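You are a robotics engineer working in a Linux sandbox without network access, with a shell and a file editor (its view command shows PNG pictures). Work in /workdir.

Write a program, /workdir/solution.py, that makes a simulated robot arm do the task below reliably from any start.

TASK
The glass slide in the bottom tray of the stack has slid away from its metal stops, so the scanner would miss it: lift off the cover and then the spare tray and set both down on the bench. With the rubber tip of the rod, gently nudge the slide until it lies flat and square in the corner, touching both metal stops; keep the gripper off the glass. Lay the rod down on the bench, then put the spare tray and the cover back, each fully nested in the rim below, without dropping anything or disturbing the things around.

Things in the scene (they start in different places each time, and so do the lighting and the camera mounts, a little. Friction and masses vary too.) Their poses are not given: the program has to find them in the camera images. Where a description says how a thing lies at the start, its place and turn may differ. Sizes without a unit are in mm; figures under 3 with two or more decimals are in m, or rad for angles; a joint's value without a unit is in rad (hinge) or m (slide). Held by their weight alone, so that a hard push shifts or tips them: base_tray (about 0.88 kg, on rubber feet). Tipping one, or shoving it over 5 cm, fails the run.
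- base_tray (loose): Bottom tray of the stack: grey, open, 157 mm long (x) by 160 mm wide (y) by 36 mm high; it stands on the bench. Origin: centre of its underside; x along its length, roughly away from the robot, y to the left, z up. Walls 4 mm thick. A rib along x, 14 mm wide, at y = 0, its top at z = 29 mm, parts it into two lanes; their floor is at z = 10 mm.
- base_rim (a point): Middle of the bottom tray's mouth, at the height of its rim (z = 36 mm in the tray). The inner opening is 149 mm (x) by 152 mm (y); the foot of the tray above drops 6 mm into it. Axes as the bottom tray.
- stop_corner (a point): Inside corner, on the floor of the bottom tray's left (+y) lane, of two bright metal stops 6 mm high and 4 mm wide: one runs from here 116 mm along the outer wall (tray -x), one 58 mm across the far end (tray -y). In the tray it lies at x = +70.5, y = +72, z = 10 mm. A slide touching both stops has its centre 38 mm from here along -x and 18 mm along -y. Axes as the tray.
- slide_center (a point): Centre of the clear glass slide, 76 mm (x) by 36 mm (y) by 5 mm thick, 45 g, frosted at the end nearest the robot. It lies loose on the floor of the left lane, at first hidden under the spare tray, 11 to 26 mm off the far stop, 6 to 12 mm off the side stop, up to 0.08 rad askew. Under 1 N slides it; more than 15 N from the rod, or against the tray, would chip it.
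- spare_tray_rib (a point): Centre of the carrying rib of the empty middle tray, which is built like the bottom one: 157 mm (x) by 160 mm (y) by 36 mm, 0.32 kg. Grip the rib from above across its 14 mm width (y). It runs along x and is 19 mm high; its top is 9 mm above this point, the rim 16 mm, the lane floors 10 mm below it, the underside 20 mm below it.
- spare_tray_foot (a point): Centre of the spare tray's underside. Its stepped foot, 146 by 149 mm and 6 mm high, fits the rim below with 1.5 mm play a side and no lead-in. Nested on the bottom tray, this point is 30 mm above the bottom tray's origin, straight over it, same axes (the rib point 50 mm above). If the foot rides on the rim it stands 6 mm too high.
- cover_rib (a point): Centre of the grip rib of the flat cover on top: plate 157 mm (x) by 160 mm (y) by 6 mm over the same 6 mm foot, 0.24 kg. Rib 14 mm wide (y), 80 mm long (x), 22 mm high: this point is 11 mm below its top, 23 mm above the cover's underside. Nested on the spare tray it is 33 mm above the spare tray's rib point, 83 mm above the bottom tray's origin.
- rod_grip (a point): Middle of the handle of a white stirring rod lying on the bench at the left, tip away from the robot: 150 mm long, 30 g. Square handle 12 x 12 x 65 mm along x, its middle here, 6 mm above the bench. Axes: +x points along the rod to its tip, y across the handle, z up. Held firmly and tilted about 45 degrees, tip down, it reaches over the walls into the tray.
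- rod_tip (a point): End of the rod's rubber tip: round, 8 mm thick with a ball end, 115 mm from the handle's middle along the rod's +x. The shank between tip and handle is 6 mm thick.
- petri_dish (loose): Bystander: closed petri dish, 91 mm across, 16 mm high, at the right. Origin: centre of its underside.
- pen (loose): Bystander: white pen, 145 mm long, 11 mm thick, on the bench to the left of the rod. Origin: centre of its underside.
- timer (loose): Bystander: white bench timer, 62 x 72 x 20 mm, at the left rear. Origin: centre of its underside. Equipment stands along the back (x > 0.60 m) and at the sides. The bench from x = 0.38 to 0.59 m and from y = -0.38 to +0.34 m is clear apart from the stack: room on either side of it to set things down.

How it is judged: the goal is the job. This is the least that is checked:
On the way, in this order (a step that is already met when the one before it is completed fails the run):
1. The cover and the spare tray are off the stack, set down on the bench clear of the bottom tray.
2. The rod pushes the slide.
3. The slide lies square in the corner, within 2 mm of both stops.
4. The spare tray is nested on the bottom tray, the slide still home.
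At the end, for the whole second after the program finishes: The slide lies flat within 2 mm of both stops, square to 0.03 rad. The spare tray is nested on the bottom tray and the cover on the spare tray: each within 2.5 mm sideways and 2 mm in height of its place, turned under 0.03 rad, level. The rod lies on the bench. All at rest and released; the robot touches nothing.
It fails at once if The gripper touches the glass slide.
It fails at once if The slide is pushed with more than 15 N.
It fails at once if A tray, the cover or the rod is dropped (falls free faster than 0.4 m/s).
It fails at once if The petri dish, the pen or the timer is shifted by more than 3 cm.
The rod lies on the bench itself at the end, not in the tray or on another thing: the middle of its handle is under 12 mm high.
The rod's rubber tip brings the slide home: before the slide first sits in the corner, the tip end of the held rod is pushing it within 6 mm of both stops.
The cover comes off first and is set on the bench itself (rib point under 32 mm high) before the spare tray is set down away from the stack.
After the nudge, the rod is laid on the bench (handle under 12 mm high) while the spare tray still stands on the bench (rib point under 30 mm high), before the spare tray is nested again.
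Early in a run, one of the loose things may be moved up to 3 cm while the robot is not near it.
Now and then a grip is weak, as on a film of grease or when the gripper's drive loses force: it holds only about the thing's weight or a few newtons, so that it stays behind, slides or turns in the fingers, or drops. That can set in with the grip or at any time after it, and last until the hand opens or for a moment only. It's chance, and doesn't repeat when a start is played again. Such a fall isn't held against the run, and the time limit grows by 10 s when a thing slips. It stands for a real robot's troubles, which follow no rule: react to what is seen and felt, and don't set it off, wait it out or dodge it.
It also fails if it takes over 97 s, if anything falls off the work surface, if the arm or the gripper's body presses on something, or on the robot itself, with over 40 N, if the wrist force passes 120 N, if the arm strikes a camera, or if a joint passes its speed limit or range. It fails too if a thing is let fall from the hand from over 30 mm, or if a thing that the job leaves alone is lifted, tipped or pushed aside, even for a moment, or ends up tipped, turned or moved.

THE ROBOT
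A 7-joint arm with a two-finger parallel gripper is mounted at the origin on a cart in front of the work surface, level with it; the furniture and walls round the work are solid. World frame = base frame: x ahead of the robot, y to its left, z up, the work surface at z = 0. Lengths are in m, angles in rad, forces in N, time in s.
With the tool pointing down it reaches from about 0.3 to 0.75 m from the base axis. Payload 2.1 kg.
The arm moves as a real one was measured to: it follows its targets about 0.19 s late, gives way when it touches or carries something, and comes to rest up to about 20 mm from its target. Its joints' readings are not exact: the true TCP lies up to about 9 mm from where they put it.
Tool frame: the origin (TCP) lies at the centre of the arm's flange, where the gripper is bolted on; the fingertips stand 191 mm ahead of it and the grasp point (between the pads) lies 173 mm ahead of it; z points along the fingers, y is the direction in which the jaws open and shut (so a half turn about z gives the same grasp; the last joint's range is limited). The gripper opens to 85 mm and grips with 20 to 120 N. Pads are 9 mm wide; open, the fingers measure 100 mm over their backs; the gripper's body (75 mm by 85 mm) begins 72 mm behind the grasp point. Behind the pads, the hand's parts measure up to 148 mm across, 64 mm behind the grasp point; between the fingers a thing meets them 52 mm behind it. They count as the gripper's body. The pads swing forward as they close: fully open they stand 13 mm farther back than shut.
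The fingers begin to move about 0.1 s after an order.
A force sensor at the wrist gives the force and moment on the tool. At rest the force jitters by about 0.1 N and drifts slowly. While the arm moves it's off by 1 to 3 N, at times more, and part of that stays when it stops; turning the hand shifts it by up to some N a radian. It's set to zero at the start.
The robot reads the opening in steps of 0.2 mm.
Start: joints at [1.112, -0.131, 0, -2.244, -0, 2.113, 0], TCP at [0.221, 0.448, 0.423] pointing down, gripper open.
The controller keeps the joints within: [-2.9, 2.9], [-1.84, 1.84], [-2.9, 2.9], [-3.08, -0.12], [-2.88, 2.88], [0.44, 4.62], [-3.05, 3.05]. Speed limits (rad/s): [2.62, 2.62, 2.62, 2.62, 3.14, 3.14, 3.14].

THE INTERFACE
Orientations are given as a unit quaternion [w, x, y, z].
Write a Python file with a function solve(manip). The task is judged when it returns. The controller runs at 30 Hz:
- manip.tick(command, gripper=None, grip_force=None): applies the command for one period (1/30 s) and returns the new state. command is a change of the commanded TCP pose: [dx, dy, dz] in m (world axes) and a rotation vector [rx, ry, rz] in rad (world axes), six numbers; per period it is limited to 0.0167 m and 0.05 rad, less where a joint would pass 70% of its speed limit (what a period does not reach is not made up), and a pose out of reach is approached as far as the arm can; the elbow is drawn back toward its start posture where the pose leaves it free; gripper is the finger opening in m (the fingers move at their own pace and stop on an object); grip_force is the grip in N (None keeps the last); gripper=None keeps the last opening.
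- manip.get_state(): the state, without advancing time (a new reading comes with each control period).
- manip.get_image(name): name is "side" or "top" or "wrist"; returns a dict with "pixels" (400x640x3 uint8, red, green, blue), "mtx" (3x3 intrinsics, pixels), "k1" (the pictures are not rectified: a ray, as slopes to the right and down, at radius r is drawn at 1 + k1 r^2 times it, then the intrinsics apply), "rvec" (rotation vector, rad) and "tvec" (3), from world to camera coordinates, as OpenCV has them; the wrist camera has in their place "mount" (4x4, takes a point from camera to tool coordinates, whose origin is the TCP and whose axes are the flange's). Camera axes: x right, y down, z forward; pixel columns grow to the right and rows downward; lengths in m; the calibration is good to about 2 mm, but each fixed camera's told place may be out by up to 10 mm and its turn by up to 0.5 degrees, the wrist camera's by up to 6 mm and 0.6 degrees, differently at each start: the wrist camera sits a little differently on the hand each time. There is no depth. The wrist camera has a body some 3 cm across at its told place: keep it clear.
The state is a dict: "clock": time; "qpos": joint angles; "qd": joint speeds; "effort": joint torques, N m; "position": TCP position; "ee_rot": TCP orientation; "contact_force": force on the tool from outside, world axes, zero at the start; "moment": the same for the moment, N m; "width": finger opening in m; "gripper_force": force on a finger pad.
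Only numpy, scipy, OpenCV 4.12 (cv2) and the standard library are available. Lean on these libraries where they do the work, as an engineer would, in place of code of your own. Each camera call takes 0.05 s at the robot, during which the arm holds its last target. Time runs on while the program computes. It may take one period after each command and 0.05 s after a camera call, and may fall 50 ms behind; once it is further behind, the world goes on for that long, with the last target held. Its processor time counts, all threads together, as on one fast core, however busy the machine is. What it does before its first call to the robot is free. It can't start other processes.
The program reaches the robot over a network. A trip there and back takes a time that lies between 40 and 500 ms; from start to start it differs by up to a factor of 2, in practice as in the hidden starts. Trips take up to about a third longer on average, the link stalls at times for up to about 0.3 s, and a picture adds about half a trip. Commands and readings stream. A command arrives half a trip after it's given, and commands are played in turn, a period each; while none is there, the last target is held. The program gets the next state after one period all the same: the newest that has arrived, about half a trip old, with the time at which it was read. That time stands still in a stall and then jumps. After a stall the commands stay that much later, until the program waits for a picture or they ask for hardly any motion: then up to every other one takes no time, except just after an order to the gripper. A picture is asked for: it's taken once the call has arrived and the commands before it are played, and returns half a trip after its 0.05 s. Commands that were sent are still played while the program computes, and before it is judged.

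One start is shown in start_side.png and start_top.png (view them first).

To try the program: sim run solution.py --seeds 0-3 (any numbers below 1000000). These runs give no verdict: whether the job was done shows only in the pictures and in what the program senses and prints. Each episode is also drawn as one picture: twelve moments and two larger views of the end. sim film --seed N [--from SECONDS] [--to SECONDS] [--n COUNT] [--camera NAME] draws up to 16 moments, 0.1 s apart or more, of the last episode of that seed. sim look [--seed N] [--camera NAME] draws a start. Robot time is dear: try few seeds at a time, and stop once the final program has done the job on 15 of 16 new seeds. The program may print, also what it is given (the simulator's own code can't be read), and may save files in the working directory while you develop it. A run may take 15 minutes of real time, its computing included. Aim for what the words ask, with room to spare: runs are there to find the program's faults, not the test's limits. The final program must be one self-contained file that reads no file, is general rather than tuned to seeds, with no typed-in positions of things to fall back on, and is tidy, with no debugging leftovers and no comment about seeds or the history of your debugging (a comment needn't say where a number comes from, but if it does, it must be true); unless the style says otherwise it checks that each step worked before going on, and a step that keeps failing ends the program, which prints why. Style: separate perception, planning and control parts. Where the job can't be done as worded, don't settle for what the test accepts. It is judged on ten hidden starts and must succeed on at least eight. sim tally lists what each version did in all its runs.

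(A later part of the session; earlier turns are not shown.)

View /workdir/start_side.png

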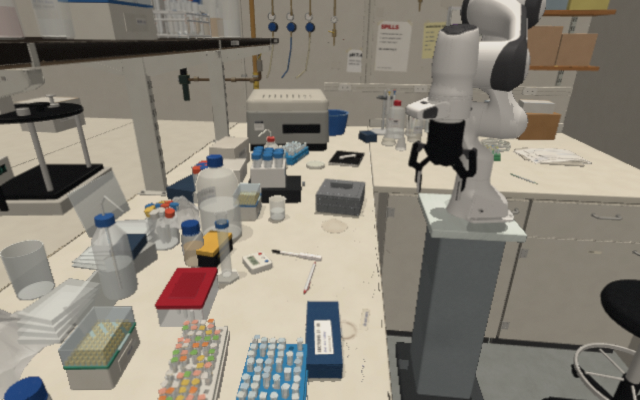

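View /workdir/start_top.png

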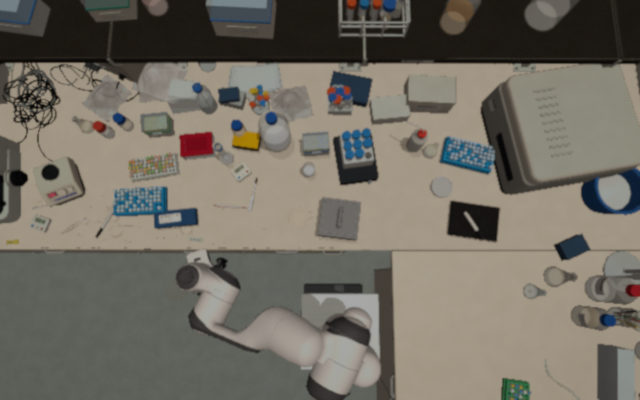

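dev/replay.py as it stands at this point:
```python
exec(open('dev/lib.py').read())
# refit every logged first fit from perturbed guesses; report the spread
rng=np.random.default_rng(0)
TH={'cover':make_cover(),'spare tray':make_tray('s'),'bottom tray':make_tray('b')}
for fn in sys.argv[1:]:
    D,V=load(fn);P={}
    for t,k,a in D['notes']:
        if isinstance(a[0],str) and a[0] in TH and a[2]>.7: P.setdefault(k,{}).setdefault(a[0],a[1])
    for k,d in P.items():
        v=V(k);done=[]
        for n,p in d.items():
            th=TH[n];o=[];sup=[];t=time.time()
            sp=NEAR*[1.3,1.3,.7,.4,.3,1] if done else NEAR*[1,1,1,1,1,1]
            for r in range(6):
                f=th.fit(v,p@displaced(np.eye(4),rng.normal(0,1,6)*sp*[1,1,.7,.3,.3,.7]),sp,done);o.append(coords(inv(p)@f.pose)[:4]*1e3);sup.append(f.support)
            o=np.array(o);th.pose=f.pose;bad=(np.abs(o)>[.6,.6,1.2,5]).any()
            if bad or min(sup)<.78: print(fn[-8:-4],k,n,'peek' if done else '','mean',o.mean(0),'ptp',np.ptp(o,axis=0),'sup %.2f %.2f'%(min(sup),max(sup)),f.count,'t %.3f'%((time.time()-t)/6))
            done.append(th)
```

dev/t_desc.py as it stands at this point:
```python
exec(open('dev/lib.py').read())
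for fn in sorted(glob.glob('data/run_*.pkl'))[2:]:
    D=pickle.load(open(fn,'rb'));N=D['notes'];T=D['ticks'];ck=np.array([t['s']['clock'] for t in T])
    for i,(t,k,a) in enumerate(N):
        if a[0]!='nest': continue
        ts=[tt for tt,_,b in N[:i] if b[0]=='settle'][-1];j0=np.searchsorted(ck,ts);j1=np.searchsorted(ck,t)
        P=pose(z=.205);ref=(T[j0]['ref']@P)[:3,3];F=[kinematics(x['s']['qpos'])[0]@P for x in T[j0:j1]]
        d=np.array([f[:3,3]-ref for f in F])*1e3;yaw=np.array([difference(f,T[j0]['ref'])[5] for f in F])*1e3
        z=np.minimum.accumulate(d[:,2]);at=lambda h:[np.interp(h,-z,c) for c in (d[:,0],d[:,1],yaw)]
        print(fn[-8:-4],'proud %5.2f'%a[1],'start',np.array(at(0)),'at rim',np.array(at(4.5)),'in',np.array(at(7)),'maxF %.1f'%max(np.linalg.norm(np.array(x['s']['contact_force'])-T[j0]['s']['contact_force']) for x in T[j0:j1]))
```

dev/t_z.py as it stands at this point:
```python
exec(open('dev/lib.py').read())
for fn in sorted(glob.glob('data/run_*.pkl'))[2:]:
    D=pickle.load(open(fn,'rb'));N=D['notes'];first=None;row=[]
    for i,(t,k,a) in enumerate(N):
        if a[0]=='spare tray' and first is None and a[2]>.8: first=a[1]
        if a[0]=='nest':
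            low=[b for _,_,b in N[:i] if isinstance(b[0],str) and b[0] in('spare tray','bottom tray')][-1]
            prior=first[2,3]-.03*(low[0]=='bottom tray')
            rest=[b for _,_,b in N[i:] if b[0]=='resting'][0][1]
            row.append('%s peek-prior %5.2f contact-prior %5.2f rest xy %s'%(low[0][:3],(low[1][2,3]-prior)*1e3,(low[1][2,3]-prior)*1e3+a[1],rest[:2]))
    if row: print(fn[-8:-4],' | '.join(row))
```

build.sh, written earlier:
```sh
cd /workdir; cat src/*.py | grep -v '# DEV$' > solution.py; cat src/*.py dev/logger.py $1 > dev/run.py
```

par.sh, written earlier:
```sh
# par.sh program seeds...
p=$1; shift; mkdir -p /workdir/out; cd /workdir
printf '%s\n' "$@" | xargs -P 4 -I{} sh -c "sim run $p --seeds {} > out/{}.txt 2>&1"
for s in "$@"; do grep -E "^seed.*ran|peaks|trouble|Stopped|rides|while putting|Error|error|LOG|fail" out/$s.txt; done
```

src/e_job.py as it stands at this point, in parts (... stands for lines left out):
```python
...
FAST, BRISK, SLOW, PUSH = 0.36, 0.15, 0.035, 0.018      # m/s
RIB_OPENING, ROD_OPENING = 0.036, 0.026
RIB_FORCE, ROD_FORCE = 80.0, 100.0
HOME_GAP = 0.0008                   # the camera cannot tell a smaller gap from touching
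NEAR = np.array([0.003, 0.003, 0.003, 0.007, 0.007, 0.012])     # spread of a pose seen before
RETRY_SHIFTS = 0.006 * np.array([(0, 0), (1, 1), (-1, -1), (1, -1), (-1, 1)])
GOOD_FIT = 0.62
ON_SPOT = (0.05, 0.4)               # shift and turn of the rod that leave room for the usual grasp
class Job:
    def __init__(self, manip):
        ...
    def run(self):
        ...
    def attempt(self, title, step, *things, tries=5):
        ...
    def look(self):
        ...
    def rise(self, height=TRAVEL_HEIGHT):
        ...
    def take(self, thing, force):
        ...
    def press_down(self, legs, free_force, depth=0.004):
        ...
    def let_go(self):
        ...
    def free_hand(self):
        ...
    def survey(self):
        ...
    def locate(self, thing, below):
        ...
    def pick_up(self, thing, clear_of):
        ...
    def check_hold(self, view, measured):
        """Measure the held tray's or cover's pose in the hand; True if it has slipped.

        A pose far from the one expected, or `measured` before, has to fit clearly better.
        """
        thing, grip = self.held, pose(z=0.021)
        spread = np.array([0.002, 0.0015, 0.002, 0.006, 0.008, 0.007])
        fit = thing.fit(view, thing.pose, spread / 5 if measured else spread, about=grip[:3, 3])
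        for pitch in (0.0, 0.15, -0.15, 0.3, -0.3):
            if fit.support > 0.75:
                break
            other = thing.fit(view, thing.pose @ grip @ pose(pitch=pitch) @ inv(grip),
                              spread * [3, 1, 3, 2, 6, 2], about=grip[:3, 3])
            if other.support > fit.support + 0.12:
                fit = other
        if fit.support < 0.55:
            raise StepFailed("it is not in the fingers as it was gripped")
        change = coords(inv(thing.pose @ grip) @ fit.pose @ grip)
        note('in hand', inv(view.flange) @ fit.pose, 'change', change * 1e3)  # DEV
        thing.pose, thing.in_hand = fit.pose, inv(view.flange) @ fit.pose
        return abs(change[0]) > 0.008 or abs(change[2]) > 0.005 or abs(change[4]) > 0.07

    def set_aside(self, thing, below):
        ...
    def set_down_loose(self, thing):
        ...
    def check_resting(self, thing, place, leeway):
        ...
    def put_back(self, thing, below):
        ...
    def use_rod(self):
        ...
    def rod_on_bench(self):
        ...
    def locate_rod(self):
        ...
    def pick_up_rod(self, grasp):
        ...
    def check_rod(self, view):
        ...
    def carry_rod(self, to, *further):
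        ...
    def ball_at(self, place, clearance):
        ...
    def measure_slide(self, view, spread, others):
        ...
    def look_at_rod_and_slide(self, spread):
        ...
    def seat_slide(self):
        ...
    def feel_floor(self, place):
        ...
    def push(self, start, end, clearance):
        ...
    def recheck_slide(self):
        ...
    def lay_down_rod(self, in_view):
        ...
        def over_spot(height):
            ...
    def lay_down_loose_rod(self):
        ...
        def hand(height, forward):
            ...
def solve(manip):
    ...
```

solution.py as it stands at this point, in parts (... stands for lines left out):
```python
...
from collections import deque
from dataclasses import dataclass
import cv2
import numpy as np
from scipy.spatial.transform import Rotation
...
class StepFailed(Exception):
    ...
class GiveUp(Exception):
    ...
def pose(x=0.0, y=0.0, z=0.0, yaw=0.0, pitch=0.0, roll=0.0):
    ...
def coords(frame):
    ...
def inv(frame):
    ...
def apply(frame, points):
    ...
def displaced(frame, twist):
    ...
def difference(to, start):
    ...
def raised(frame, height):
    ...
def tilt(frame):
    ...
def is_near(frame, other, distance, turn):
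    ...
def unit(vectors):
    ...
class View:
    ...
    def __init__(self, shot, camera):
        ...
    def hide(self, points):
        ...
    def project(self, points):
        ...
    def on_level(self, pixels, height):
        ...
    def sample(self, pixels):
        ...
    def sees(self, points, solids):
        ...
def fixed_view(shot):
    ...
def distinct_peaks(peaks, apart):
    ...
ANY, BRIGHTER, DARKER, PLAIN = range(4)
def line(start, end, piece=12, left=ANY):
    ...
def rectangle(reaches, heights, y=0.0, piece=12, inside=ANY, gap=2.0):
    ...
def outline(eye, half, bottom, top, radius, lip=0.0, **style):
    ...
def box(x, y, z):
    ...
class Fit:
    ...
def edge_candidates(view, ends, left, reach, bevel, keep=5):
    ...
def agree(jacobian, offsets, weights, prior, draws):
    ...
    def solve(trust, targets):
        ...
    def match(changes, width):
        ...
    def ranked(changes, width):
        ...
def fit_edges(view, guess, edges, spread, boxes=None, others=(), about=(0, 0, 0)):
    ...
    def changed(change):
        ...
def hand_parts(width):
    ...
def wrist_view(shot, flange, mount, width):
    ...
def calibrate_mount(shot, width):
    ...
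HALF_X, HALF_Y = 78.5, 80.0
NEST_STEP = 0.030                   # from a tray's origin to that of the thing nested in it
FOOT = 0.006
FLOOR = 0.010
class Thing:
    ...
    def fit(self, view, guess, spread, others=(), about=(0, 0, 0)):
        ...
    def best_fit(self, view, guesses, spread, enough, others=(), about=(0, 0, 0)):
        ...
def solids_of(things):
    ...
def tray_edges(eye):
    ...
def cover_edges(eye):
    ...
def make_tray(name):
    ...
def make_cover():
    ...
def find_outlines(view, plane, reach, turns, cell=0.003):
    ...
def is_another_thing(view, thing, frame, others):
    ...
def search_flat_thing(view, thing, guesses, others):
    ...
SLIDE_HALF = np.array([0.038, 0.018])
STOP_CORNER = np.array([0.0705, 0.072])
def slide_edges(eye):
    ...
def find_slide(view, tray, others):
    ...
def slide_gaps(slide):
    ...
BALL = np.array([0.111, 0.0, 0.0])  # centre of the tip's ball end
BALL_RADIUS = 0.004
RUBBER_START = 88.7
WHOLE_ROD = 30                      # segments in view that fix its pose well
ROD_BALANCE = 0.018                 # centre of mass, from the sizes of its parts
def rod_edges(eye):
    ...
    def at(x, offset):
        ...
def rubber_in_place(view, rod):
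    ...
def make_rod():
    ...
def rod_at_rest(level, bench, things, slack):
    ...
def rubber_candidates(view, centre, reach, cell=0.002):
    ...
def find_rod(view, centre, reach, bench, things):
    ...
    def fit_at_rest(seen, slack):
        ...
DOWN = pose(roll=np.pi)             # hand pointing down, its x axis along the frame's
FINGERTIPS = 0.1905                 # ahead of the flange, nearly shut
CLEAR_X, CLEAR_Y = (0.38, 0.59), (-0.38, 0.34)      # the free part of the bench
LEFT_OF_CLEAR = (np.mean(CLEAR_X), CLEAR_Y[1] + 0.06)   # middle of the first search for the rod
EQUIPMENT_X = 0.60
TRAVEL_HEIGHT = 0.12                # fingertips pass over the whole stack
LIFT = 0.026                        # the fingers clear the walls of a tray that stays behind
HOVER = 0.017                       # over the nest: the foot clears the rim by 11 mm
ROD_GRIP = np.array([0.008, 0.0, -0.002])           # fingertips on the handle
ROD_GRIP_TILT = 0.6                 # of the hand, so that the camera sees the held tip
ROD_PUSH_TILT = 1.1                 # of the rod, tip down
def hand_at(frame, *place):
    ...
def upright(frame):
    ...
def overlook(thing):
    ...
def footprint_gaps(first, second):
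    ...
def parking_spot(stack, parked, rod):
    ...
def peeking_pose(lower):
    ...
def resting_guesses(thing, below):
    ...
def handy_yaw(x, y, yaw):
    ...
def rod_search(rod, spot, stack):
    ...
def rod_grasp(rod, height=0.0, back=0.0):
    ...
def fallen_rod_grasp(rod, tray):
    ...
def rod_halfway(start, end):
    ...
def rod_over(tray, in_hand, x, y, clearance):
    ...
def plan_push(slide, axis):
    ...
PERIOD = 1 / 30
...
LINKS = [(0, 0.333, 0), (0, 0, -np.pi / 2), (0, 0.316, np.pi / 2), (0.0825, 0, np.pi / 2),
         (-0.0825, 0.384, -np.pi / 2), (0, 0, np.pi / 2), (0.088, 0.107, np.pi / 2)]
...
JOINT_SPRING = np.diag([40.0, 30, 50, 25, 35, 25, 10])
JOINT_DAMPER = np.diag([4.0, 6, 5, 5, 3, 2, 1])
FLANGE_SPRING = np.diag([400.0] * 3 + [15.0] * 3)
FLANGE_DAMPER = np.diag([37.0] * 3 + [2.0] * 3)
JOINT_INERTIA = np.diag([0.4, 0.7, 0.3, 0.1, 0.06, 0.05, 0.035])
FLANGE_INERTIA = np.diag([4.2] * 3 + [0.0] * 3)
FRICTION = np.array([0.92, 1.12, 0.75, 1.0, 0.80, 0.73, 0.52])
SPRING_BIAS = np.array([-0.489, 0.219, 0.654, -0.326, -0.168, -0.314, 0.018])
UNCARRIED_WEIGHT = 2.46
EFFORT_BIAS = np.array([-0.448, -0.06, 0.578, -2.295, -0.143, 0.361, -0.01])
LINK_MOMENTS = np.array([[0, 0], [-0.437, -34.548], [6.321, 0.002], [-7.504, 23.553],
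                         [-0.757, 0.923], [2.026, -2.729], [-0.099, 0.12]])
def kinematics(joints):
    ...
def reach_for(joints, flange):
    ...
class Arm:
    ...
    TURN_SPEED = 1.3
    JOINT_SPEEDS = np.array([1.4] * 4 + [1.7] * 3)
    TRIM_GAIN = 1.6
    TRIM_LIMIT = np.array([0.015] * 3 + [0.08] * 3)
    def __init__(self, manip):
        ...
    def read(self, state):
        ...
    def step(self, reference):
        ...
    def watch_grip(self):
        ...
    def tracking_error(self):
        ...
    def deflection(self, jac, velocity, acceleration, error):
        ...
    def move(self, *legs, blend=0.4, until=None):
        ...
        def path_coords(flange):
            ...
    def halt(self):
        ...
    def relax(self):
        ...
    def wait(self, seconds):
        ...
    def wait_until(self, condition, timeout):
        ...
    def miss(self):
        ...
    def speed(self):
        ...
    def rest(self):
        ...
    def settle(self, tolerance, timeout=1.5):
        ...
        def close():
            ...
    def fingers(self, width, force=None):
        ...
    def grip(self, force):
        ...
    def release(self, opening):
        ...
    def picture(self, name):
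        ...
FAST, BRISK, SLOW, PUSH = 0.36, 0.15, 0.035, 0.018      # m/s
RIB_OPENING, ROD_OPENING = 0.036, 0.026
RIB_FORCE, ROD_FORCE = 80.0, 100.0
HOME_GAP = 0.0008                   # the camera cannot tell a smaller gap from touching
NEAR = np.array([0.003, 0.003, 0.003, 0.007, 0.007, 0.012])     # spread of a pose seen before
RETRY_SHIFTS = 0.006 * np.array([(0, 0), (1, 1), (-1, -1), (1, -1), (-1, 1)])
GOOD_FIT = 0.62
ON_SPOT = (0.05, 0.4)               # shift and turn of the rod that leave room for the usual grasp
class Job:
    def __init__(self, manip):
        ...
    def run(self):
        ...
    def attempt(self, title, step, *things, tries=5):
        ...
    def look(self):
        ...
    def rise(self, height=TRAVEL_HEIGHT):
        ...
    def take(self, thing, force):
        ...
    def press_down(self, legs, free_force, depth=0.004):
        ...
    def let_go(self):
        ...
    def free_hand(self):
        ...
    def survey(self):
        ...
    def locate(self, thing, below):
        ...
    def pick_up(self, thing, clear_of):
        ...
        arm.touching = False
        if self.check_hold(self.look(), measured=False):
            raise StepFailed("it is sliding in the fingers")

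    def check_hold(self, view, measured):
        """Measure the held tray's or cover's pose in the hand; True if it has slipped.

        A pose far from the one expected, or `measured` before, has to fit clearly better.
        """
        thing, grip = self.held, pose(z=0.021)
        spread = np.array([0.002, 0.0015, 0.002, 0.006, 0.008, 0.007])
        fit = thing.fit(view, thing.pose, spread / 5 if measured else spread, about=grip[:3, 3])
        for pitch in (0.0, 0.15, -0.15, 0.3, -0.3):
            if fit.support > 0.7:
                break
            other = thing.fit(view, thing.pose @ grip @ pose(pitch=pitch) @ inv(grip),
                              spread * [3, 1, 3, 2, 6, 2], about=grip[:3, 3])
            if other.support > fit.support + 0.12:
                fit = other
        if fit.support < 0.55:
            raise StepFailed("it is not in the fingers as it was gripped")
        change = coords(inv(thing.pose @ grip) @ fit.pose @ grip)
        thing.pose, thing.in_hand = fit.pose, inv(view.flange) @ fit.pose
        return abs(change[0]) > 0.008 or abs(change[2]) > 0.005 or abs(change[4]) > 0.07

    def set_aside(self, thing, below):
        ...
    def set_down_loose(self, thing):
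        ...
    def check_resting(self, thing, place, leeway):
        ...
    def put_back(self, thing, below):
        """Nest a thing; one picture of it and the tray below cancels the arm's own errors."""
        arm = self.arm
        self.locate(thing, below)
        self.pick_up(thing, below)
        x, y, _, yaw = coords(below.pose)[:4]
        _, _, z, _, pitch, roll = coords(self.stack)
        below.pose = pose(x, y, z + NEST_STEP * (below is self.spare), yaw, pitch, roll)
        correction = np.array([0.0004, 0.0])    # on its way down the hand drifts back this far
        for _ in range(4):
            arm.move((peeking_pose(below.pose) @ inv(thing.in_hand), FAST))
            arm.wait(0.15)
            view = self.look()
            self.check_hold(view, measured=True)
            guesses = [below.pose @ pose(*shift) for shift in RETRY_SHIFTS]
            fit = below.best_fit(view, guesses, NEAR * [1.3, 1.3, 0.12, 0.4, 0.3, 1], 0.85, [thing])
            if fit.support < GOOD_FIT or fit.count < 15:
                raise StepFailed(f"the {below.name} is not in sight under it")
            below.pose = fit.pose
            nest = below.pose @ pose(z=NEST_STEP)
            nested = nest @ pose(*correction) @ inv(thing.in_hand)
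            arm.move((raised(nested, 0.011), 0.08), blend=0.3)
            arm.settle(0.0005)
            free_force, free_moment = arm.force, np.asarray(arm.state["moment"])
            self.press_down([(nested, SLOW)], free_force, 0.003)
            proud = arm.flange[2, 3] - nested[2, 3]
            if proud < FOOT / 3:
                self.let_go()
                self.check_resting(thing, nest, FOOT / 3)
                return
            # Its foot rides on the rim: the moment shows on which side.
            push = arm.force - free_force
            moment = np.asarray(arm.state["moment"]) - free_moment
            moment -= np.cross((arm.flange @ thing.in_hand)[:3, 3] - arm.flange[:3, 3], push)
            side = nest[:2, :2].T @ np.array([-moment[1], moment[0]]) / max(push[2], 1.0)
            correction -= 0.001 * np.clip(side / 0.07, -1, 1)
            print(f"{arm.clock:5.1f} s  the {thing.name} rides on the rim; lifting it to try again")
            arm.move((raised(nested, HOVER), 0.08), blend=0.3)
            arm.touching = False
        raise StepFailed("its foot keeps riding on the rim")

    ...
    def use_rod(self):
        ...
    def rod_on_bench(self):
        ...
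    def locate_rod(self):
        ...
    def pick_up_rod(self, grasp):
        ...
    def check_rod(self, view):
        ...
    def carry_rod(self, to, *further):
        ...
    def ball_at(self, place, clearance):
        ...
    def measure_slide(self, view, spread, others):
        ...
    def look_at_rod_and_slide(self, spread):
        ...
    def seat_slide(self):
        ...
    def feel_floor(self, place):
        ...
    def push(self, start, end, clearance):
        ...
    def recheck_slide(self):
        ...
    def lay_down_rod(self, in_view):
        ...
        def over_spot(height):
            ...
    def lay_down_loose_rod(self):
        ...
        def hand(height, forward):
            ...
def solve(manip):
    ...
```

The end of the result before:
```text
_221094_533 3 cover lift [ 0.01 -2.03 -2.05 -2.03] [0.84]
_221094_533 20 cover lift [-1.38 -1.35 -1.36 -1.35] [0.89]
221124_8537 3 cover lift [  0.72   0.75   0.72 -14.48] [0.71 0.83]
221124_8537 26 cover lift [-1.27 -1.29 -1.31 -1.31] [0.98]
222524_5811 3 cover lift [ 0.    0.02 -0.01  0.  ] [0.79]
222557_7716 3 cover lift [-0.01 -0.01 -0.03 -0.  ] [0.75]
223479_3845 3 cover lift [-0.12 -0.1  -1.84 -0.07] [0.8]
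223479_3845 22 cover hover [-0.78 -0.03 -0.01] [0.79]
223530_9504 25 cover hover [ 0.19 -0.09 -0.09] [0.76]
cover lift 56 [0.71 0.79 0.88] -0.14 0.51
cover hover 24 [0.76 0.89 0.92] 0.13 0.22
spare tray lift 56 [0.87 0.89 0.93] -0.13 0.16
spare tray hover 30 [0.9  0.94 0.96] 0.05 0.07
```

```bash
cd /workdir && sed -i 's/if fit.support > 0.75:/if fit.support > 0.7:/' src/e_job.py && sh dev/build.sh && python3 dev/replay.py data/run_2243* data/run_2239* | cut -c1-170; sh dev/par.sh dev/run.py 26 31 32 33; python3 dev/t_desc.py | tail -8; python3 dev/t_z.py | tail -4
```

```text
7223 3 cover  mean [0.   0.01 0.02 0.  ] ptp [0.02 0.18 0.22 0.64] sup 0.77 0.78 41 t 0.035
7223 18 spare tray  mean [ 4.9  -0.01  0.01 -0.3 ] ptp [0.01 0.   0.02 0.14] sup 0.95 0.95 164 t 0.058
7223 19 spare tray  mean [ 7.47  0.01 -0.03  0.43] ptp [8.99 0.01 0.02 0.64] sup 0.83 0.94 164 t 0.056
7223 20 spare tray  mean [-4.45 -0.    0.   -0.27] ptp [0.02 0.   0.03 0.14] sup 0.73 0.73 191 t 0.058
7223 20 bottom tray peek mean [ 1.44 -0.78  0.8   1.76] ptp [ 6.84 12.69  3.62  8.05] sup 0.00 0.97 16 t 0.017
7223 21 spare tray  mean [-4.85  0.    0.01 -0.17] ptp [0.01 0.   0.02 0.13] sup 0.71 0.71 197 t 0.067
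7223 21 bottom tray peek mean [ 0.51 -2.27  0.05  0.64] ptp [ 3.52 11.96  3.7   4.95] sup 0.00 0.99 16 t 0.025
7223 22 spare tray  mean [ 1.1  -0.01 -0.03  0.13] ptp [6.57 0.02 0.04 0.72] sup 0.75 0.78 260 t 0.086
7223 29 spare tray peek mean [ 0.01  1.83  0.24 -0.11] ptp [ 0.05 11.03  0.65  0.61] sup 0.71 0.97 38 t 0.036
3845 3 cover  mean [ 0.01 -0.02  0.05 -0.11] ptp [0.03 0.05 0.08 0.88] sup 0.77 0.79 39 t 0.025
3845 24 bottom tray peek mean [0.01 0.64 0.25 0.03] ptp [0.11 3.88 1.64 0.45] sup 0.81 0.97 35 t 0.033
3845 25 spare tray  mean [-1.98  0.    0.01  0.12] ptp [11.85  0.01  0.03  0.16] sup 0.76 0.94 158 t 0.063
3845 30 cover  mean [-0.63 -0.01  0.01  0.28] ptp [3.79 0.09 0.2  2.46] sup 0.86 0.87 39 t 0.038
_540 2 cover  mean [-1.12  0.42  1.44 -0.9 ] ptp [ 1.65  0.95  2.58 11.52] sup 0.76 0.82 52 t 0.038
_540 3 cover  mean [ 0.2  -0.02 -0.01 -0.25] ptp [1.32 0.16 0.16 1.76] sup 0.89 0.91 39 t 0.033
_540 21 bottom tray peek mean [ 0.9   0.13 -0.34  0.48] ptp [5.46 0.05 0.11 0.99] sup 0.87 0.87 65 t 0.065
seed 26: ran (63.3 s, 0.42 s of it while the program computed)
  peaks (forces smoothed over 0.04 s; joint_speed as a share of its limit): {'wrist_N': 8.24, 'joint_speed': 0.57}
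    LOG /workdir/data/run_224702_7223.pkl
seed 31: ran (60.8 s, 0.69 s of it while the program computed)
  peaks (forces smoothed over 0.04 s; joint_speed as a share of its limit): {'wrist_N': 8.77, 'joint_speed': 0.56}
    LOG /workdir/data/run_224699_3853.pkl
seed 32: ran (78.05 s, 1.32 s of it while the program computed)
  peaks (forces smoothed over 0.04 s; joint_speed as a share of its limit): {'wrist_N': 8.36, 'joint_speed': 0.59}
     13.9 s  trouble while trying to set the spare tray aside: the grip is weak
     27.5 s  trouble while trying to nudge the slide home and lay the rod down: the grip is weak
    LOG /workdir/data/run_224765_5667.pkl
seed 33: ran (65.85 s, 0.72 s of it while the program computed)
  peaks (forces smoothed over 0.04 s; joint_speed as a share of its limit): {'wrist_N': 7.65, 'joint_speed': 0.56}
     45.1 s  trouble while trying to nest the spare tray: the grip is weak
    LOG /workdir/data/run_224724_6510.pkl
3853 proud -0.34 start [-0.41 -0.12 -0.26] at rim [-0.03 -0.02  0.02] in [-0.15 -0.03 -0.19] maxF 13.9
3853 proud -0.39 start [ 0.12 -0.01 -0.63] at rim [-0.45 -0.18 -1.02] in [-0.5  -0.18 -1.28] maxF 19.5
7223 proud -0.52 start [-0.17 -0.34  0.54] at rim [-0.15 -0.21 -0.36] in [-0.43 -0.25 -0.5 ] maxF 6.7
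7223 proud -0.33 start [0.01 0.49 0.38] at rim [-0.41 -0.38  0.18] in [-0.67 -0.46  0.15] maxF 20.9
6510 proud -0.40 start [-0.27 -0.11  0.21] at rim [-0.11  0.23  0.29] in [-0.19  0.15  0.45] maxF 28.5
6510 proud -0.32 start [ 0.02 -0.13  0.51] at rim [-0.59 -0.46  0.06] in [-0.59 -0.47  0.08] maxF 14.1
5667 proud -0.34 start [-0.37 -0.86 -0.6 ] at rim [-0.94 -0.76 -0.92] in [-0.97 -0.82 -0.77] maxF 19.1
5667 proud -0.45 start [-0.33 -0.39 -0.75] at rim [-0.73 -0.54 -0.7 ] in [-0.72 -0.42 -1.23] maxF 6.2
3853 bot peek-prior -0.06 contact-prior -0.41 rest xy [ 0.51 -0.18] | spa peek-prior -0.02 contact-prior -0.41 rest xy [-0.99 -0.16]
7223 bot peek-prior -0.06 contact-prior -0.58 rest xy [ 0.36 -0.26] | spa peek-prior  0.10 contact-prior -0.23 rest xy [ 0.81 -0.33]
6510 bot peek-prior -0.08 contact-prior -0.48 rest xy [ 0.2  -0.06] | spa peek-prior -0.02 contact-prior -0.34 rest xy [ 1.03 -0.33]
5667 bot peek-prior -0.17 contact-prior -0.52 rest xy [ 0.93 -1.02] | spa peek-prior -0.07 contact-prior -0.52 rest xy [-1.62 -0.55]
```

```bash
cd /workdir && python3 - <<'E'
exec(open('dev/ed.py').read())
edit('src/e_job.py',[("""        correction = np.array([0.0004, 0.0])    # on its way down the hand drifts back this far
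        for _ in range(4):""","""        correction = np.array([0.0004, 0.0002])     # against the hand's usual drift on its way down
        for retries in range(3):"""),("self.check_hold(view, measured=True)","self.check_hold(view, measured=retries == 0)"),
("""        A pose far from the one expected, or `measured` before, has to fit clearly better.
""","""        The search is narrow if that pose has been `measured` already.  A pose far from
        the expected one has to fit clearly better.
""")])
E
sh dev/build.sh; awk 'length>104{print FILENAME": "FNR": "$0}' solution.py; grep -n "note(\|DEV\|seed\|open(" solution.py; sed -n '/^# ---- trays and cover (origins/,/^# Control/p' solution.py
```

```text
solution.py: 236:         score = len(share) * match(changes, width).max(-1) @ share - 0.25 * ((changes + prior) ** 2).sum(-1)
solution.py: 463:     grid = np.stack([*np.meshgrid(xs, ys, indexing="ij"), np.full((len(xs), len(ys)), FLOOR + 0.004)], -1)
solution.py: 1195:         arm.move((hand_at(thing.pose, 0, 0, 0.055), 0.25), (hand_at(thing.pose, 0, 0, thing.pinch), 0.1))
# ---- trays and cover (origins at the centre of the underside) ----------------

HALF_X, HALF_Y = 78.5, 80.0
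NEST_STEP = 0.030                   # from a tray's origin to that of the thing nested in it
FOOT = 0.006
FLOOR = 0.010


@dataclass
class Thing:
    name: str
    edges: object
    boxes: np.ndarray
    height: float                   # of its outline above its origin
    pinch: float                    # height of the fingertips when it is gripped
    weight: float
    pose: np.ndarray = None
    in_hand: np.ndarray = None      # its pose in the flange frame while it is held
    lost: bool = False              # it got away and has to be searched for
    misses: int = 0                 # searches in a row that did not find it

    def fit(self, view, guess, spread, others=(), about=(0, 0, 0)):
        fit = fit_edges(view, guess, self.edges, spread, self.boxes, solids_of(others), about)
        return fit

    def best_fit(self, view, guesses, spread, enough, others=(), about=(0, 0, 0)):
        """Fit from one guess after another until the support is enough; the best fit."""
        best = Fit(self.pose, 0.0, 0)
        for guess in guesses:
            best = max(best, self.fit(view, guess, spread, others, about), key=lambda fit: fit.support)
            if best.support >= enough:
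                break
        return best


def solids_of(things):
    return [(thing.pose, thing.boxes) for thing in things if thing.pose is not None]


def tray_edges(eye):
    """The outline, lip included, and the lanes' dark liners; sizes are fitted to pictures."""
    liners = [rectangle((68.4, 28.4), 10, side * 41.5, (9, 4), DARKER, 0.7) for side in (-1, 1)]
    return np.vstack([outline(eye, (HALF_X, HALF_Y), 6, 36.4, 3.9, 0.75, piece=(10, 4.5)), *liners])


def cover_edges(eye):
    return outline(eye, (HALF_X, HALF_Y), 6, 12, 2.5, piece=10, inside=PLAIN)


def make_tray(name):
    boxes = [box(73, 74.5, (0, 10)), box(74.5, 6.5, (10, 28.5))]
    for side in (-1, 1):
        boxes += [box((side * 74.5, side * 78), 79.5, (6.5, 35.5)),
                  box(78, (side * 76, side * 79.5), (6.5, 35.5))]
    return Thing(name, tray_edges, np.array(boxes), 0.036, 0.014, 3.1)


def make_cover():
    boxes = [box(73, 74.5, (0, 6)), box(78, 79.5, (6.5, 11.5)), box(40, 7, (12, 34))]
    return Thing("cover", cover_edges, np.array(boxes), 0.012, 0.017, 2.35)


def find_outlines(view, plane, reach, turns, cell=0.003):
    """The best (score, pose) pairs of a tray-sized rectangle in the x-y plane of a frame."""
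    size = int((np.hypot(*reach) + 0.095) / cell)
    ticks = np.arange(-size, size + 1) * cell
    grid = np.stack([*np.meshgrid(ticks, ticks, indexing="ij"), np.zeros((len(ticks),) * 2)], -1)
    sides = np.round(np.array([HALF_X, HALF_Y]) / 1000 / cell).astype(int)
    peaks = []
    for turn in turns:
        points = apply(pose(yaw=turn), grid)
        plan = cv2.GaussianBlur(view.sample(view.project(apply(plane, points))), (0, 0), 0.7)
        found = []
        for axis in (0, 1):
            slope = np.linalg.norm(np.gradient(plan, axis=axis), axis=-1)
            run = 2 * sides[1 - axis] - 3
            lines = cv2.blur(slope / (slope + 4.0), (run, 1) if axis == 0 else (1, run))
            found += [np.roll(lines, side * sides[axis], axis) for side in (-1, 1)]
        score = (np.mean(found, axis=0) + np.min(found, axis=0)) / 2
        score *= (np.abs(points[..., :2]) <= reach).all(-1)
        best = (score > 0.7 * score.max()) & (score == cv2.dilate(score, np.ones((3, 3))))
        peaks += [(value, *point, turn) for value, point in zip(score[best], points[best])]
    return [(value, plane @ pose(*place)) for value, *place in distinct_peaks(peaks, 0.007)]


def is_another_thing(view, thing, frame, others):
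    """Trays and cover have the same outline: tell them apart by their insides and places."""
    tray = make_tray("tray")
    if thing.height < tray.height:
        as_tray = frame @ pose(z=thing.height - tray.height)
        return tray.fit(view, as_tray, [0.001] * 3 + [0.005] * 3).support > 0.6
    return any(is_near(frame, other.pose, 0.015, np.inf) for other in others)


def search_flat_thing(view, thing, guesses, others):
    """Best fit of a tray or the cover within some centimetres of any of the guessed poses."""
    best, slant = Fit(None, 0.0, 0), 0.04 if thing.lost else 0.006
    for guess in guesses:
        outlines = find_outlines(view, guess @ pose(z=thing.height), (0.06, 0.06),
                                 np.arange(-0.3, 0.31, 0.06))
        for _, outline_pose in outlines[:4]:
            fit = thing.fit(view, outline_pose @ pose(z=-thing.height),
                            [0.003, 0.003, 0.005, slant, slant, 0.03])
            if (fit.support > best.support and fit.count >= 30
                    and not is_another_thing(view, thing, fit.pose, others)):
                best = fit
            if best.support > 0.82:
                return best
    return best


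# ---- the slide (origin at the centre of its underside) ----------------------

SLIDE_HALF = np.array([0.038, 0.018])
STOP_CORNER = np.array([0.0705, 0.072])


def slide_edges(eye):
    """The two sides away from the stops, which stand out against the dark liner."""
    edges = outline(eye, 1000 * SLIDE_HALF, 0, 5, 1.7, piece=5, inside=BRIGHTER)
    edges = edges[(edges[:, 0] + edges[:, 3] < -0.073) | (edges[:, 1] + edges[:, 4] < -0.033)]
    if eye[1] < -0.05:              # the long side's face shows, dimmer than the top
        edges = np.vstack([edges, line((-36, -18, 4.1), (36, -18, 4.1), 5, BRIGHTER)])
    return edges


def find_slide(view, tray, others):
    """The slide's pose in the tray: the bright patch in the left lane, refined on its edges."""
    xs, ys = np.arange(-0.068, 0.0701, 0.001), np.arange(0.014, 0.0711, 0.001)
    grid = np.stack([*np.meshgrid(xs, ys, indexing="ij"), np.full((len(xs), len(ys)), FLOOR + 0.004)], -1)
    points = apply(tray.pose, grid)
    solids = solids_of([tray, *others])
    seen = view.sees(points.reshape(-1, 3), solids).reshape(grid.shape[:2])
    grey = np.log(view.sample(view.project(points)).mean(-1) + 5)
    if seen.mean() < 0.4:
        raise StepFailed("the slide's lane is hidden")
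    dark, bright = np.percentile(grey[seen], [15, 88])
    votes = np.clip((grey - dark) / max(bright - dark, 0.1) * 4 - 2, -1, 1) * seen
    score = cv2.blur(votes.astype(np.float32), (35, 75), borderType=cv2.BORDER_CONSTANT)
    spot = grid[np.unravel_index(score.argmax(), score.shape)]
    fit = fit_edges(view, tray.pose @ pose(spot[0], spot[1], FLOOR), slide_edges,
                    [0.002, 0.002, 1e-4, 1e-4, 1e-4, 0.06], others=solids)
    if bright - dark < 0.3 or fit.support < 0.4:
        raise StepFailed("the slide cannot be made out in its lane")
    return inv(tray.pose) @ fit.pose


def slide_gaps(slide):
    """Widest gaps between the slide's sides and the far and the side stop."""
    corners = apply(slide, np.c_[np.array([[1, 1], [1, -1], [-1, 1]]) * SLIDE_HALF, np.zeros(3)])
    return STOP_CORNER - [corners[:2, 0].min(), corners[::2, 1].min()]


# ---- the rod (origin in the middle of its handle) ---------------------------

BALL = np.array([0.111, 0.0, 0.0])  # centre of the tip's ball end
BALL_RADIUS = 0.004
RUBBER_START = 88.7
WHOLE_ROD = 30                      # segments in view that fix its pose well
ROD_BALANCE = 0.018                 # centre of mass, from the sizes of its parts


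def rod_edges(eye):
    """The rod's outline and the ends of its parts, as seen from the eye."""
    facing = unit(eye * [0, 1, 1])
    across = np.cross(facing, [1, 0, 0])
    forward = unit(np.cross(across, eye - BALL))

    def at(x, offset):
        return offset + [x, 0, 0]

    edges = []
    for side in (-1, 1):
        out = side * across
        corner = 5.7 * np.sign(out)
        edges += [line(at(91, 4 * out), at(111, 4 * out), 5, BRIGHTER if side > 0 else DARKER),
                  line(at(37, 3 * out), at(85, 3 * out), 8),
                  line(at(-33, corner), at(28, corner), 8),
                  line(at(111, 3.9 * forward + 0.2 * out), at(111, 3.5 * forward + 2 * out)),
                  line(at(111, 3.5 * forward + 2 * out), at(111, 2 * forward + 3.5 * out)),
                  line(at(RUBBER_START, 3 * facing), at(RUBBER_START, 2.2 * facing + 2.2 * out))]
    for x in (-34.6, 29.6):
        edges.append(line((x, -4.5, 5.7), (x, 4.5, 5.7), 3))
    return np.vstack(edges)


def rubber_in_place(view, rod):
    """Whether the white shank gives way to the black tip where this pose of the rod has it."""
    spots = np.outer(RUBBER_START + np.array([-9, -6, -3, 7, 10, 13]), [0.001, 0, 0])
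    grey = view.sample(view.project(apply(rod, spots))[None])[0].mean(-1)
    return grey[:3].min() > 1.5 * grey[3:].max()


def make_rod():
    boxes = [box((-34, 29), 5, 5), box((29, 88), 2, 2), box((88, 112), 2.8, 2.8)]
    return Thing("rod", rod_edges, np.array(boxes), 0.006, 0.0, 0.3)


def rod_at_rest(level, bench, things, slack):
    """How a rod lowered from a level pose rests on the bench and on things `slack` wider."""
    stations = np.arange(-0.034, 0.113, 0.003)
    points = apply(level, np.outer(stations, [1, 0, 0]))
    ground = np.full(len(stations), bench)
    for frame, boxes in solids_of(things):
        local = apply(inv(frame), points)[:, None, :2]
        over = ((boxes[:, 0, :2] - slack < local) & (local < boxes[:, 1, :2] + slack)).all(-1)
        ground = np.maximum(ground, np.where(over, frame[2, 3] + boxes[:, 1, 2], bench).max(1))
    ground += np.where(stations < 0.03, 0.006, BALL_RADIUS)
    pitches = np.linspace(-0.6, 0.6, 61)
    heights = (ground + np.outer(np.sin(pitches), stations - ROD_BALANCE)).max(1)
    x, y, _, yaw = coords(level @ pose(ROD_BALANCE))[:4]
    return pose(x, y, heights.min(), yaw, pitches[heights.argmin()]) @ pose(-ROD_BALANCE)


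def rubber_candidates(view, centre, reach, cell=0.002):
    """Level poses near the point `centre` at which a white bar turns black, likeliest first."""
    size = int((reach + 0.05) / cell)
    ticks = np.arange(-size, size + 1) * cell
    grid = np.stack([*np.meshgrid(ticks, ticks), np.zeros((len(ticks),) * 2)], -1)
    shown = view.sees((grid + centre).reshape(-1, 3), []).reshape(grid.shape[:2])
    plan = np.dstack([np.log(view.sample(view.project(grid + centre))[..., 2] + 8),
                      shown & (np.linalg.norm(grid, axis=-1) < reach)])
    found = []
    for heading in np.arange(-np.pi, np.pi, 0.1):
        turned = cv2.warpAffine(plan, cv2.getRotationMatrix2D((size, size), np.degrees(heading), 1),
                                plan.shape[:2])
        bar = cv2.blur(turned[..., 0], (9, 1))
        beside = np.array([np.roll(bar, side * 4, 0) for side in (-1, 1)])
        black = np.clip(beside.min(0) - bar, -0.6, 0.6)
        white = np.clip(bar - beside.max(0), -0.3, 0.4)
        shank = [np.roll(bar, behind, 1) for behind in (6, 14, 22)]
        step = np.min([shank[0], shank[1] + 0.5, shank[2] + 0.5], axis=0) - np.roll(bar, -6, 1)
        score = np.tanh(step) + 0.1 * step + np.roll(black, -6, 1)
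        score += 0.5 * sum(np.roll(white, behind, 1) for behind in (6, 14, 22))
        score *= turned[..., 1] > 0.9
        peaks = (score > 1.0) & (score == cv2.dilate(score, np.ones((11, 11))))
        shanks = apply(pose(*centre, heading), grid[peaks] - [0.025, 0, 0])
        found += [(value, *point, heading) for value, point in zip(score[peaks], shanks)]
    return [pose(*place) @ pose(0.025) for _, *place in distinct_peaks(found, 0.012)]


def find_rod(view, centre, reach, bench, things):
    """Best fit of the rod at rest, its rubber within reach of the point (x, y) `centre`."""
    marks = np.array([[RUBBER_START / 1000 - 0.04, 0, 0], [RUBBER_START / 1000, 0, 0]])

    def fit_at_rest(seen, slack):
        """Fit from the resting pose that looks the same as the pose `seen`."""
        pixels, heights = view.project(apply(seen, marks)), np.full((2, 1), bench + 0.02)
        for _ in range(3):
            shank, rubber = view.on_level(pixels, heights)
            level = pose(*rubber, np.arctan2(*(rubber - shank)[1::-1])) @ pose(*-marks[1])
            rest = rod_at_rest(level, bench, things, slack)
            heights = apply(rest, marks)[:, 2:]
        fit = fit_edges(view, rest, rod_edges, [0.003, 0.0015, 0.004, 0.005, 0.012, 0.08],
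                        others=solids_of(things), about=marks[1])
        return fit if rubber_in_place(view, fit.pose) else Fit(None, 0.0, 0)

    best = Fit(None, 0.0, 0)
    for candidate in rubber_candidates(view, np.r_[centre, bench + 0.01], reach)[:32]:
        first = fit_at_rest(candidate @ pose(*-marks[1]), 0.001)
        if first.support > 0.4:
            again = [fit_at_rest(first.pose, slack) for slack in (0.0, 0.009)]
            best = max(best, first, *again, key=lambda fit: fit.support * fit.count)
        if best.support > 0.68 and best.count >= WHOLE_ROD:
            break
    return best
# =============================================================================
# Planning
# =============================================================================

DOWN = pose(roll=np.pi)             # hand pointing down, its x axis along the frame's
FINGERTIPS = 0.1905                 # ahead of the flange, nearly shut
CLEAR_X, CLEAR_Y = (0.38, 0.59), (-0.38, 0.34)      # the free part of the bench
LEFT_OF_CLEAR = (np.mean(CLEAR_X), CLEAR_Y[1] + 0.06)   # middle of the first search for the rod
EQUIPMENT_X = 0.60
TRAVEL_HEIGHT = 0.12                # fingertips pass over the whole stack
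LIFT = 0.026                        # the fingers clear the walls of a tray that stays behind
HOVER = 0.017                       # over the nest: the foot clears the rim by 11 mm
ROD_GRIP = np.array([0.008, 0.0, -0.002])           # fingertips on the handle
ROD_GRIP_TILT = 0.6                 # of the hand, so that the camera sees the held tip
ROD_PUSH_TILT = 1.1                 # of the rod, tip down


def hand_at(frame, *place):
    """Flange pose with the fingertips at (x, y, z, yaw, pitch) in the frame."""
    return frame @ pose(*place) @ DOWN @ pose(z=-FINGERTIPS)


def upright(frame):
    return pose(*coords(frame)[:4])


def overlook(thing):
    """Flange pose from which the wrist camera sees all of a tray or the cover from above."""
    x, y, z, yaw = coords(thing.pose)[:4]
    aside, higher = [(0.0, 0.0), (-0.04, 0.02), (0.04, 0.01)][thing.misses % 3]
    height = max(z + thing.height + 0.10, TRAVEL_HEIGHT) + higher + 0.02 * thing.lost
    return hand_at(pose(x, y, height, yaw), 0.04, aside)


def footprint_gaps(first, second):
    """Gaps between tray footprints, for all pairs of two lists of (x, y, yaw)."""
    first, second = np.asarray(first)[:, None], np.asarray(second)[None]
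    dx, dy, turn = np.moveaxis(first - second, -1, 0)
    half = max(HALF_X, HALF_Y) / 1000
    extent = half * (1 + np.abs(np.cos(turn)) + np.abs(np.sin(turn)))
    angles = [spots[..., 2] + quarter for spots in (first, second) for quarter in (0, np.pi / 2)]
    return np.max([np.abs(dx * np.cos(a) + dy * np.sin(a)) for a in angles], axis=0) - extent


def parking_spot(stack, parked, rod):
    """A place on the free bench, clear of the stack, of the rod and of a thing parked already.

    The first thing parked leaves another such place between itself and the stack, or
    to the right of the stack.  Room is counted in shares of the margins wished for.
    """
    from_stack, between, at_right, at_left = 0.035, 0.01, 0.025, 0.008
    _, stack_y, stack_yaw = stack_place = coords(stack)[[0, 1, 3]]
    left = CLEAR_Y[1]
    if rod is not None:             # the fingers need room beside it
        left = min(left, apply(rod, [BALL, -0.3 * BALL])[:, 1].min() - 0.025)
    spots = np.array([(CLEAR_X[0] + HALF_X / 1000, y, share * np.clip(stack_yaw, -0.3, 0.3))
                      for y in np.arange(*CLEAR_Y, 0.004) for share in (0, 0.5, 1)])
    y, yaw = spots[:, 1], spots[:, 2]
    half = HALF_Y / 1000 * (np.cos(yaw) + np.abs(np.sin(yaw)))
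    room = np.min([footprint_gaps(spots, [stack_place])[:, 0] / from_stack, np.ones(len(y)),
                   (y - half - CLEAR_Y[0]) / at_right, (left - y - half) / at_left], axis=0)
    distance = np.abs(y - stack_y)
    cost = 0.5 * distance + 0.05 * np.abs(yaw - stack_yaw)
    if parked is None:
        same_side = np.outer(y - stack_y, y - stack_y) > 0
        in_order = np.where(same_side, distance[:, None] > distance, y[:, None] > y)
        both = np.minimum(footprint_gaps(spots, spots) / between, np.minimum(room[:, None], room))
        score = np.where(in_order, both - cost[:, None] - cost, -np.inf).max(1)
    else:
        room = np.minimum(room, footprint_gaps(spots, [coords(parked)[[0, 1, 3]]])[:, 0] / between)
        score = room - cost
    best = score.argmax()
    if room[best] < 0.1:
        raise GiveUp("there is no room on the bench to set things down")
    return pose(*spots[best, :2], stack[2, 3], yaw[best])


def peeking_pose(lower):
    """Pose of a thing held over a tray that lets the camera see that tray's near corners.

    Close to the equipment at the back it is held less far forward, and higher.
    """
    far = apply(lower, [[HALF_X / 1000, side * HALF_Y / 1000, 0] for side in (-1, 1)])[:, 0].max()
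    forward, higher = (0.022, 0.0) if far < EQUIPMENT_X - 0.02 else (0.019, 0.005)
    return lower @ pose(forward, 0.0, NEST_STEP + HOVER + higher)


def resting_guesses(thing, below):
    """Poses near which a dropped tray or cover may lie: on the bench, on `below`, or leaning on it."""
    tray = upright(below.pose)
    x, y, _, yaw = coords(inv(tray) @ thing.pose)[:4]
    bench, side = -NEST_STEP * round(tray[2, 3] / NEST_STEP), np.sign(y)
    guesses = [pose(x, y, bench, yaw), pose(x, side * 0.21, bench, yaw),
               pose(x, side * 0.03, NEST_STEP + FOOT / 2, yaw)]
    rim, half = below.height - bench, HALF_Y / 1000
    for slant in np.arange(0.15, np.arcsin(rim / half), 0.13):
        overhang = min(rim / np.tan(slant) - half * np.cos(slant), half * np.cos(slant))
        guesses.append(pose(x, side * (half + overhang), bench + 0.075 * np.sin(slant),
                            yaw, 0.0, -side * slant))
    return [tray @ guess for guess in guesses]


def handy_yaw(x, y, yaw):
    """This yaw of the hand or the opposite one, whichever suits the last joint at (x, y)."""
    least = np.arctan2(y, x) - 0.25
    return least + (yaw - least) % np.pi


def rod_search(rod, spot, stack):
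    """Middle (x, y) of the area to search for the rod, and the flange pose to look from.

    Each miss turns the hand, whose fingers may have hidden the rod, and shifts the
    area toward the way between its spot and the stack.
    """
    middle, yaw = np.array(LEFT_OF_CLEAR), 0.0
    if rod.pose is not None:
        middle, yaw = apply(rod.pose, BALL / 2)[:2], coords(rod.pose)[3]
    if spot is not None:
        middle = (middle + rod.misses * (spot + stack)[:2, 3]) / (1 + 2 * rod.misses)
    return middle, hand_at(pose(*middle, 0.17, handy_yaw(*middle, yaw - rod.misses)), 0.07)


def rod_grasp(rod, height=0.0, back=0.0):
    """The usual grasp of the rod's handle, or a pose this far above and behind it."""
    return raised(hand_at(rod, *(ROD_GRIP - [back, 0, 0]), np.pi, ROD_GRIP_TILT), height)


def fallen_rod_grasp(rod, tray):
    """Grasp square to the rod, for which there is room wherever it may have fallen."""
    x, y, z = apply(inv(tray) @ rod, ROD_GRIP)
    if abs(x) < HALF_X / 1000 and 0 < y < HALF_Y / 1000 and z < FLOOR + 0.012:
        raise GiveUp("the rod fell so that the fingers cannot take it without touching the glass")
    x, y, _, yaw = coords(rod)[:4]
    return hand_at(rod, *ROD_GRIP, handy_yaw(x, y, yaw) - yaw)


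def rod_halfway(start, end):
    """Pose of the carried rod between two others, back from the bench's edge in case it falls."""
    _, *middle = np.mean([coords(rod @ pose(*BALL)) for rod in (start, end)], axis=0)
    return pose(CLEAR_X[1] - 0.04, *middle) @ pose(*-BALL)


def rod_over(tray, in_hand, x, y, clearance):
    """Flange pose that has the rod's ball at (x, y) in the tray, this far above the floor.

    The rod comes down steeply from over the left wall, which leaves the slide in view.
    """
    ball = pose(x, y, FLOOR + BALL_RADIUS + clearance, -np.pi / 2, ROD_PUSH_TILT)
    return tray @ ball @ pose(*-BALL) @ inv(in_hand)


def plan_push(slide, axis):
    """Where (x, y in the tray) the ball starts and ends a push along the tray's axis 0 or 1.

    The long side is pushed at its middle, which squares the slide against the side
    stop.  The end is pushed off centre and a little to the left, which keeps it there.
    """
    stand_off, press = 0.005, 0.0042
    home = STOP_CORNER - 2 * SLIDE_HALF - BALL_RADIUS
    if axis == 1:
        start = apply(slide, [0, -SLIDE_HALF[1] - BALL_RADIUS - stand_off, 0])[:2]
        start[1] = max(start[1], 0.014)                 # clear of the tray's rib
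        return start, np.array([start[0], home[1] + press])
    start = apply(slide, [-SLIDE_HALF[0] - BALL_RADIUS - stand_off, -0.008, 0])[:2]
    return start, np.array([home[0] + press, start[1] + max(slide_gaps(slide)[1], 0) + 0.0015])


# =============================================================================
# Control
```

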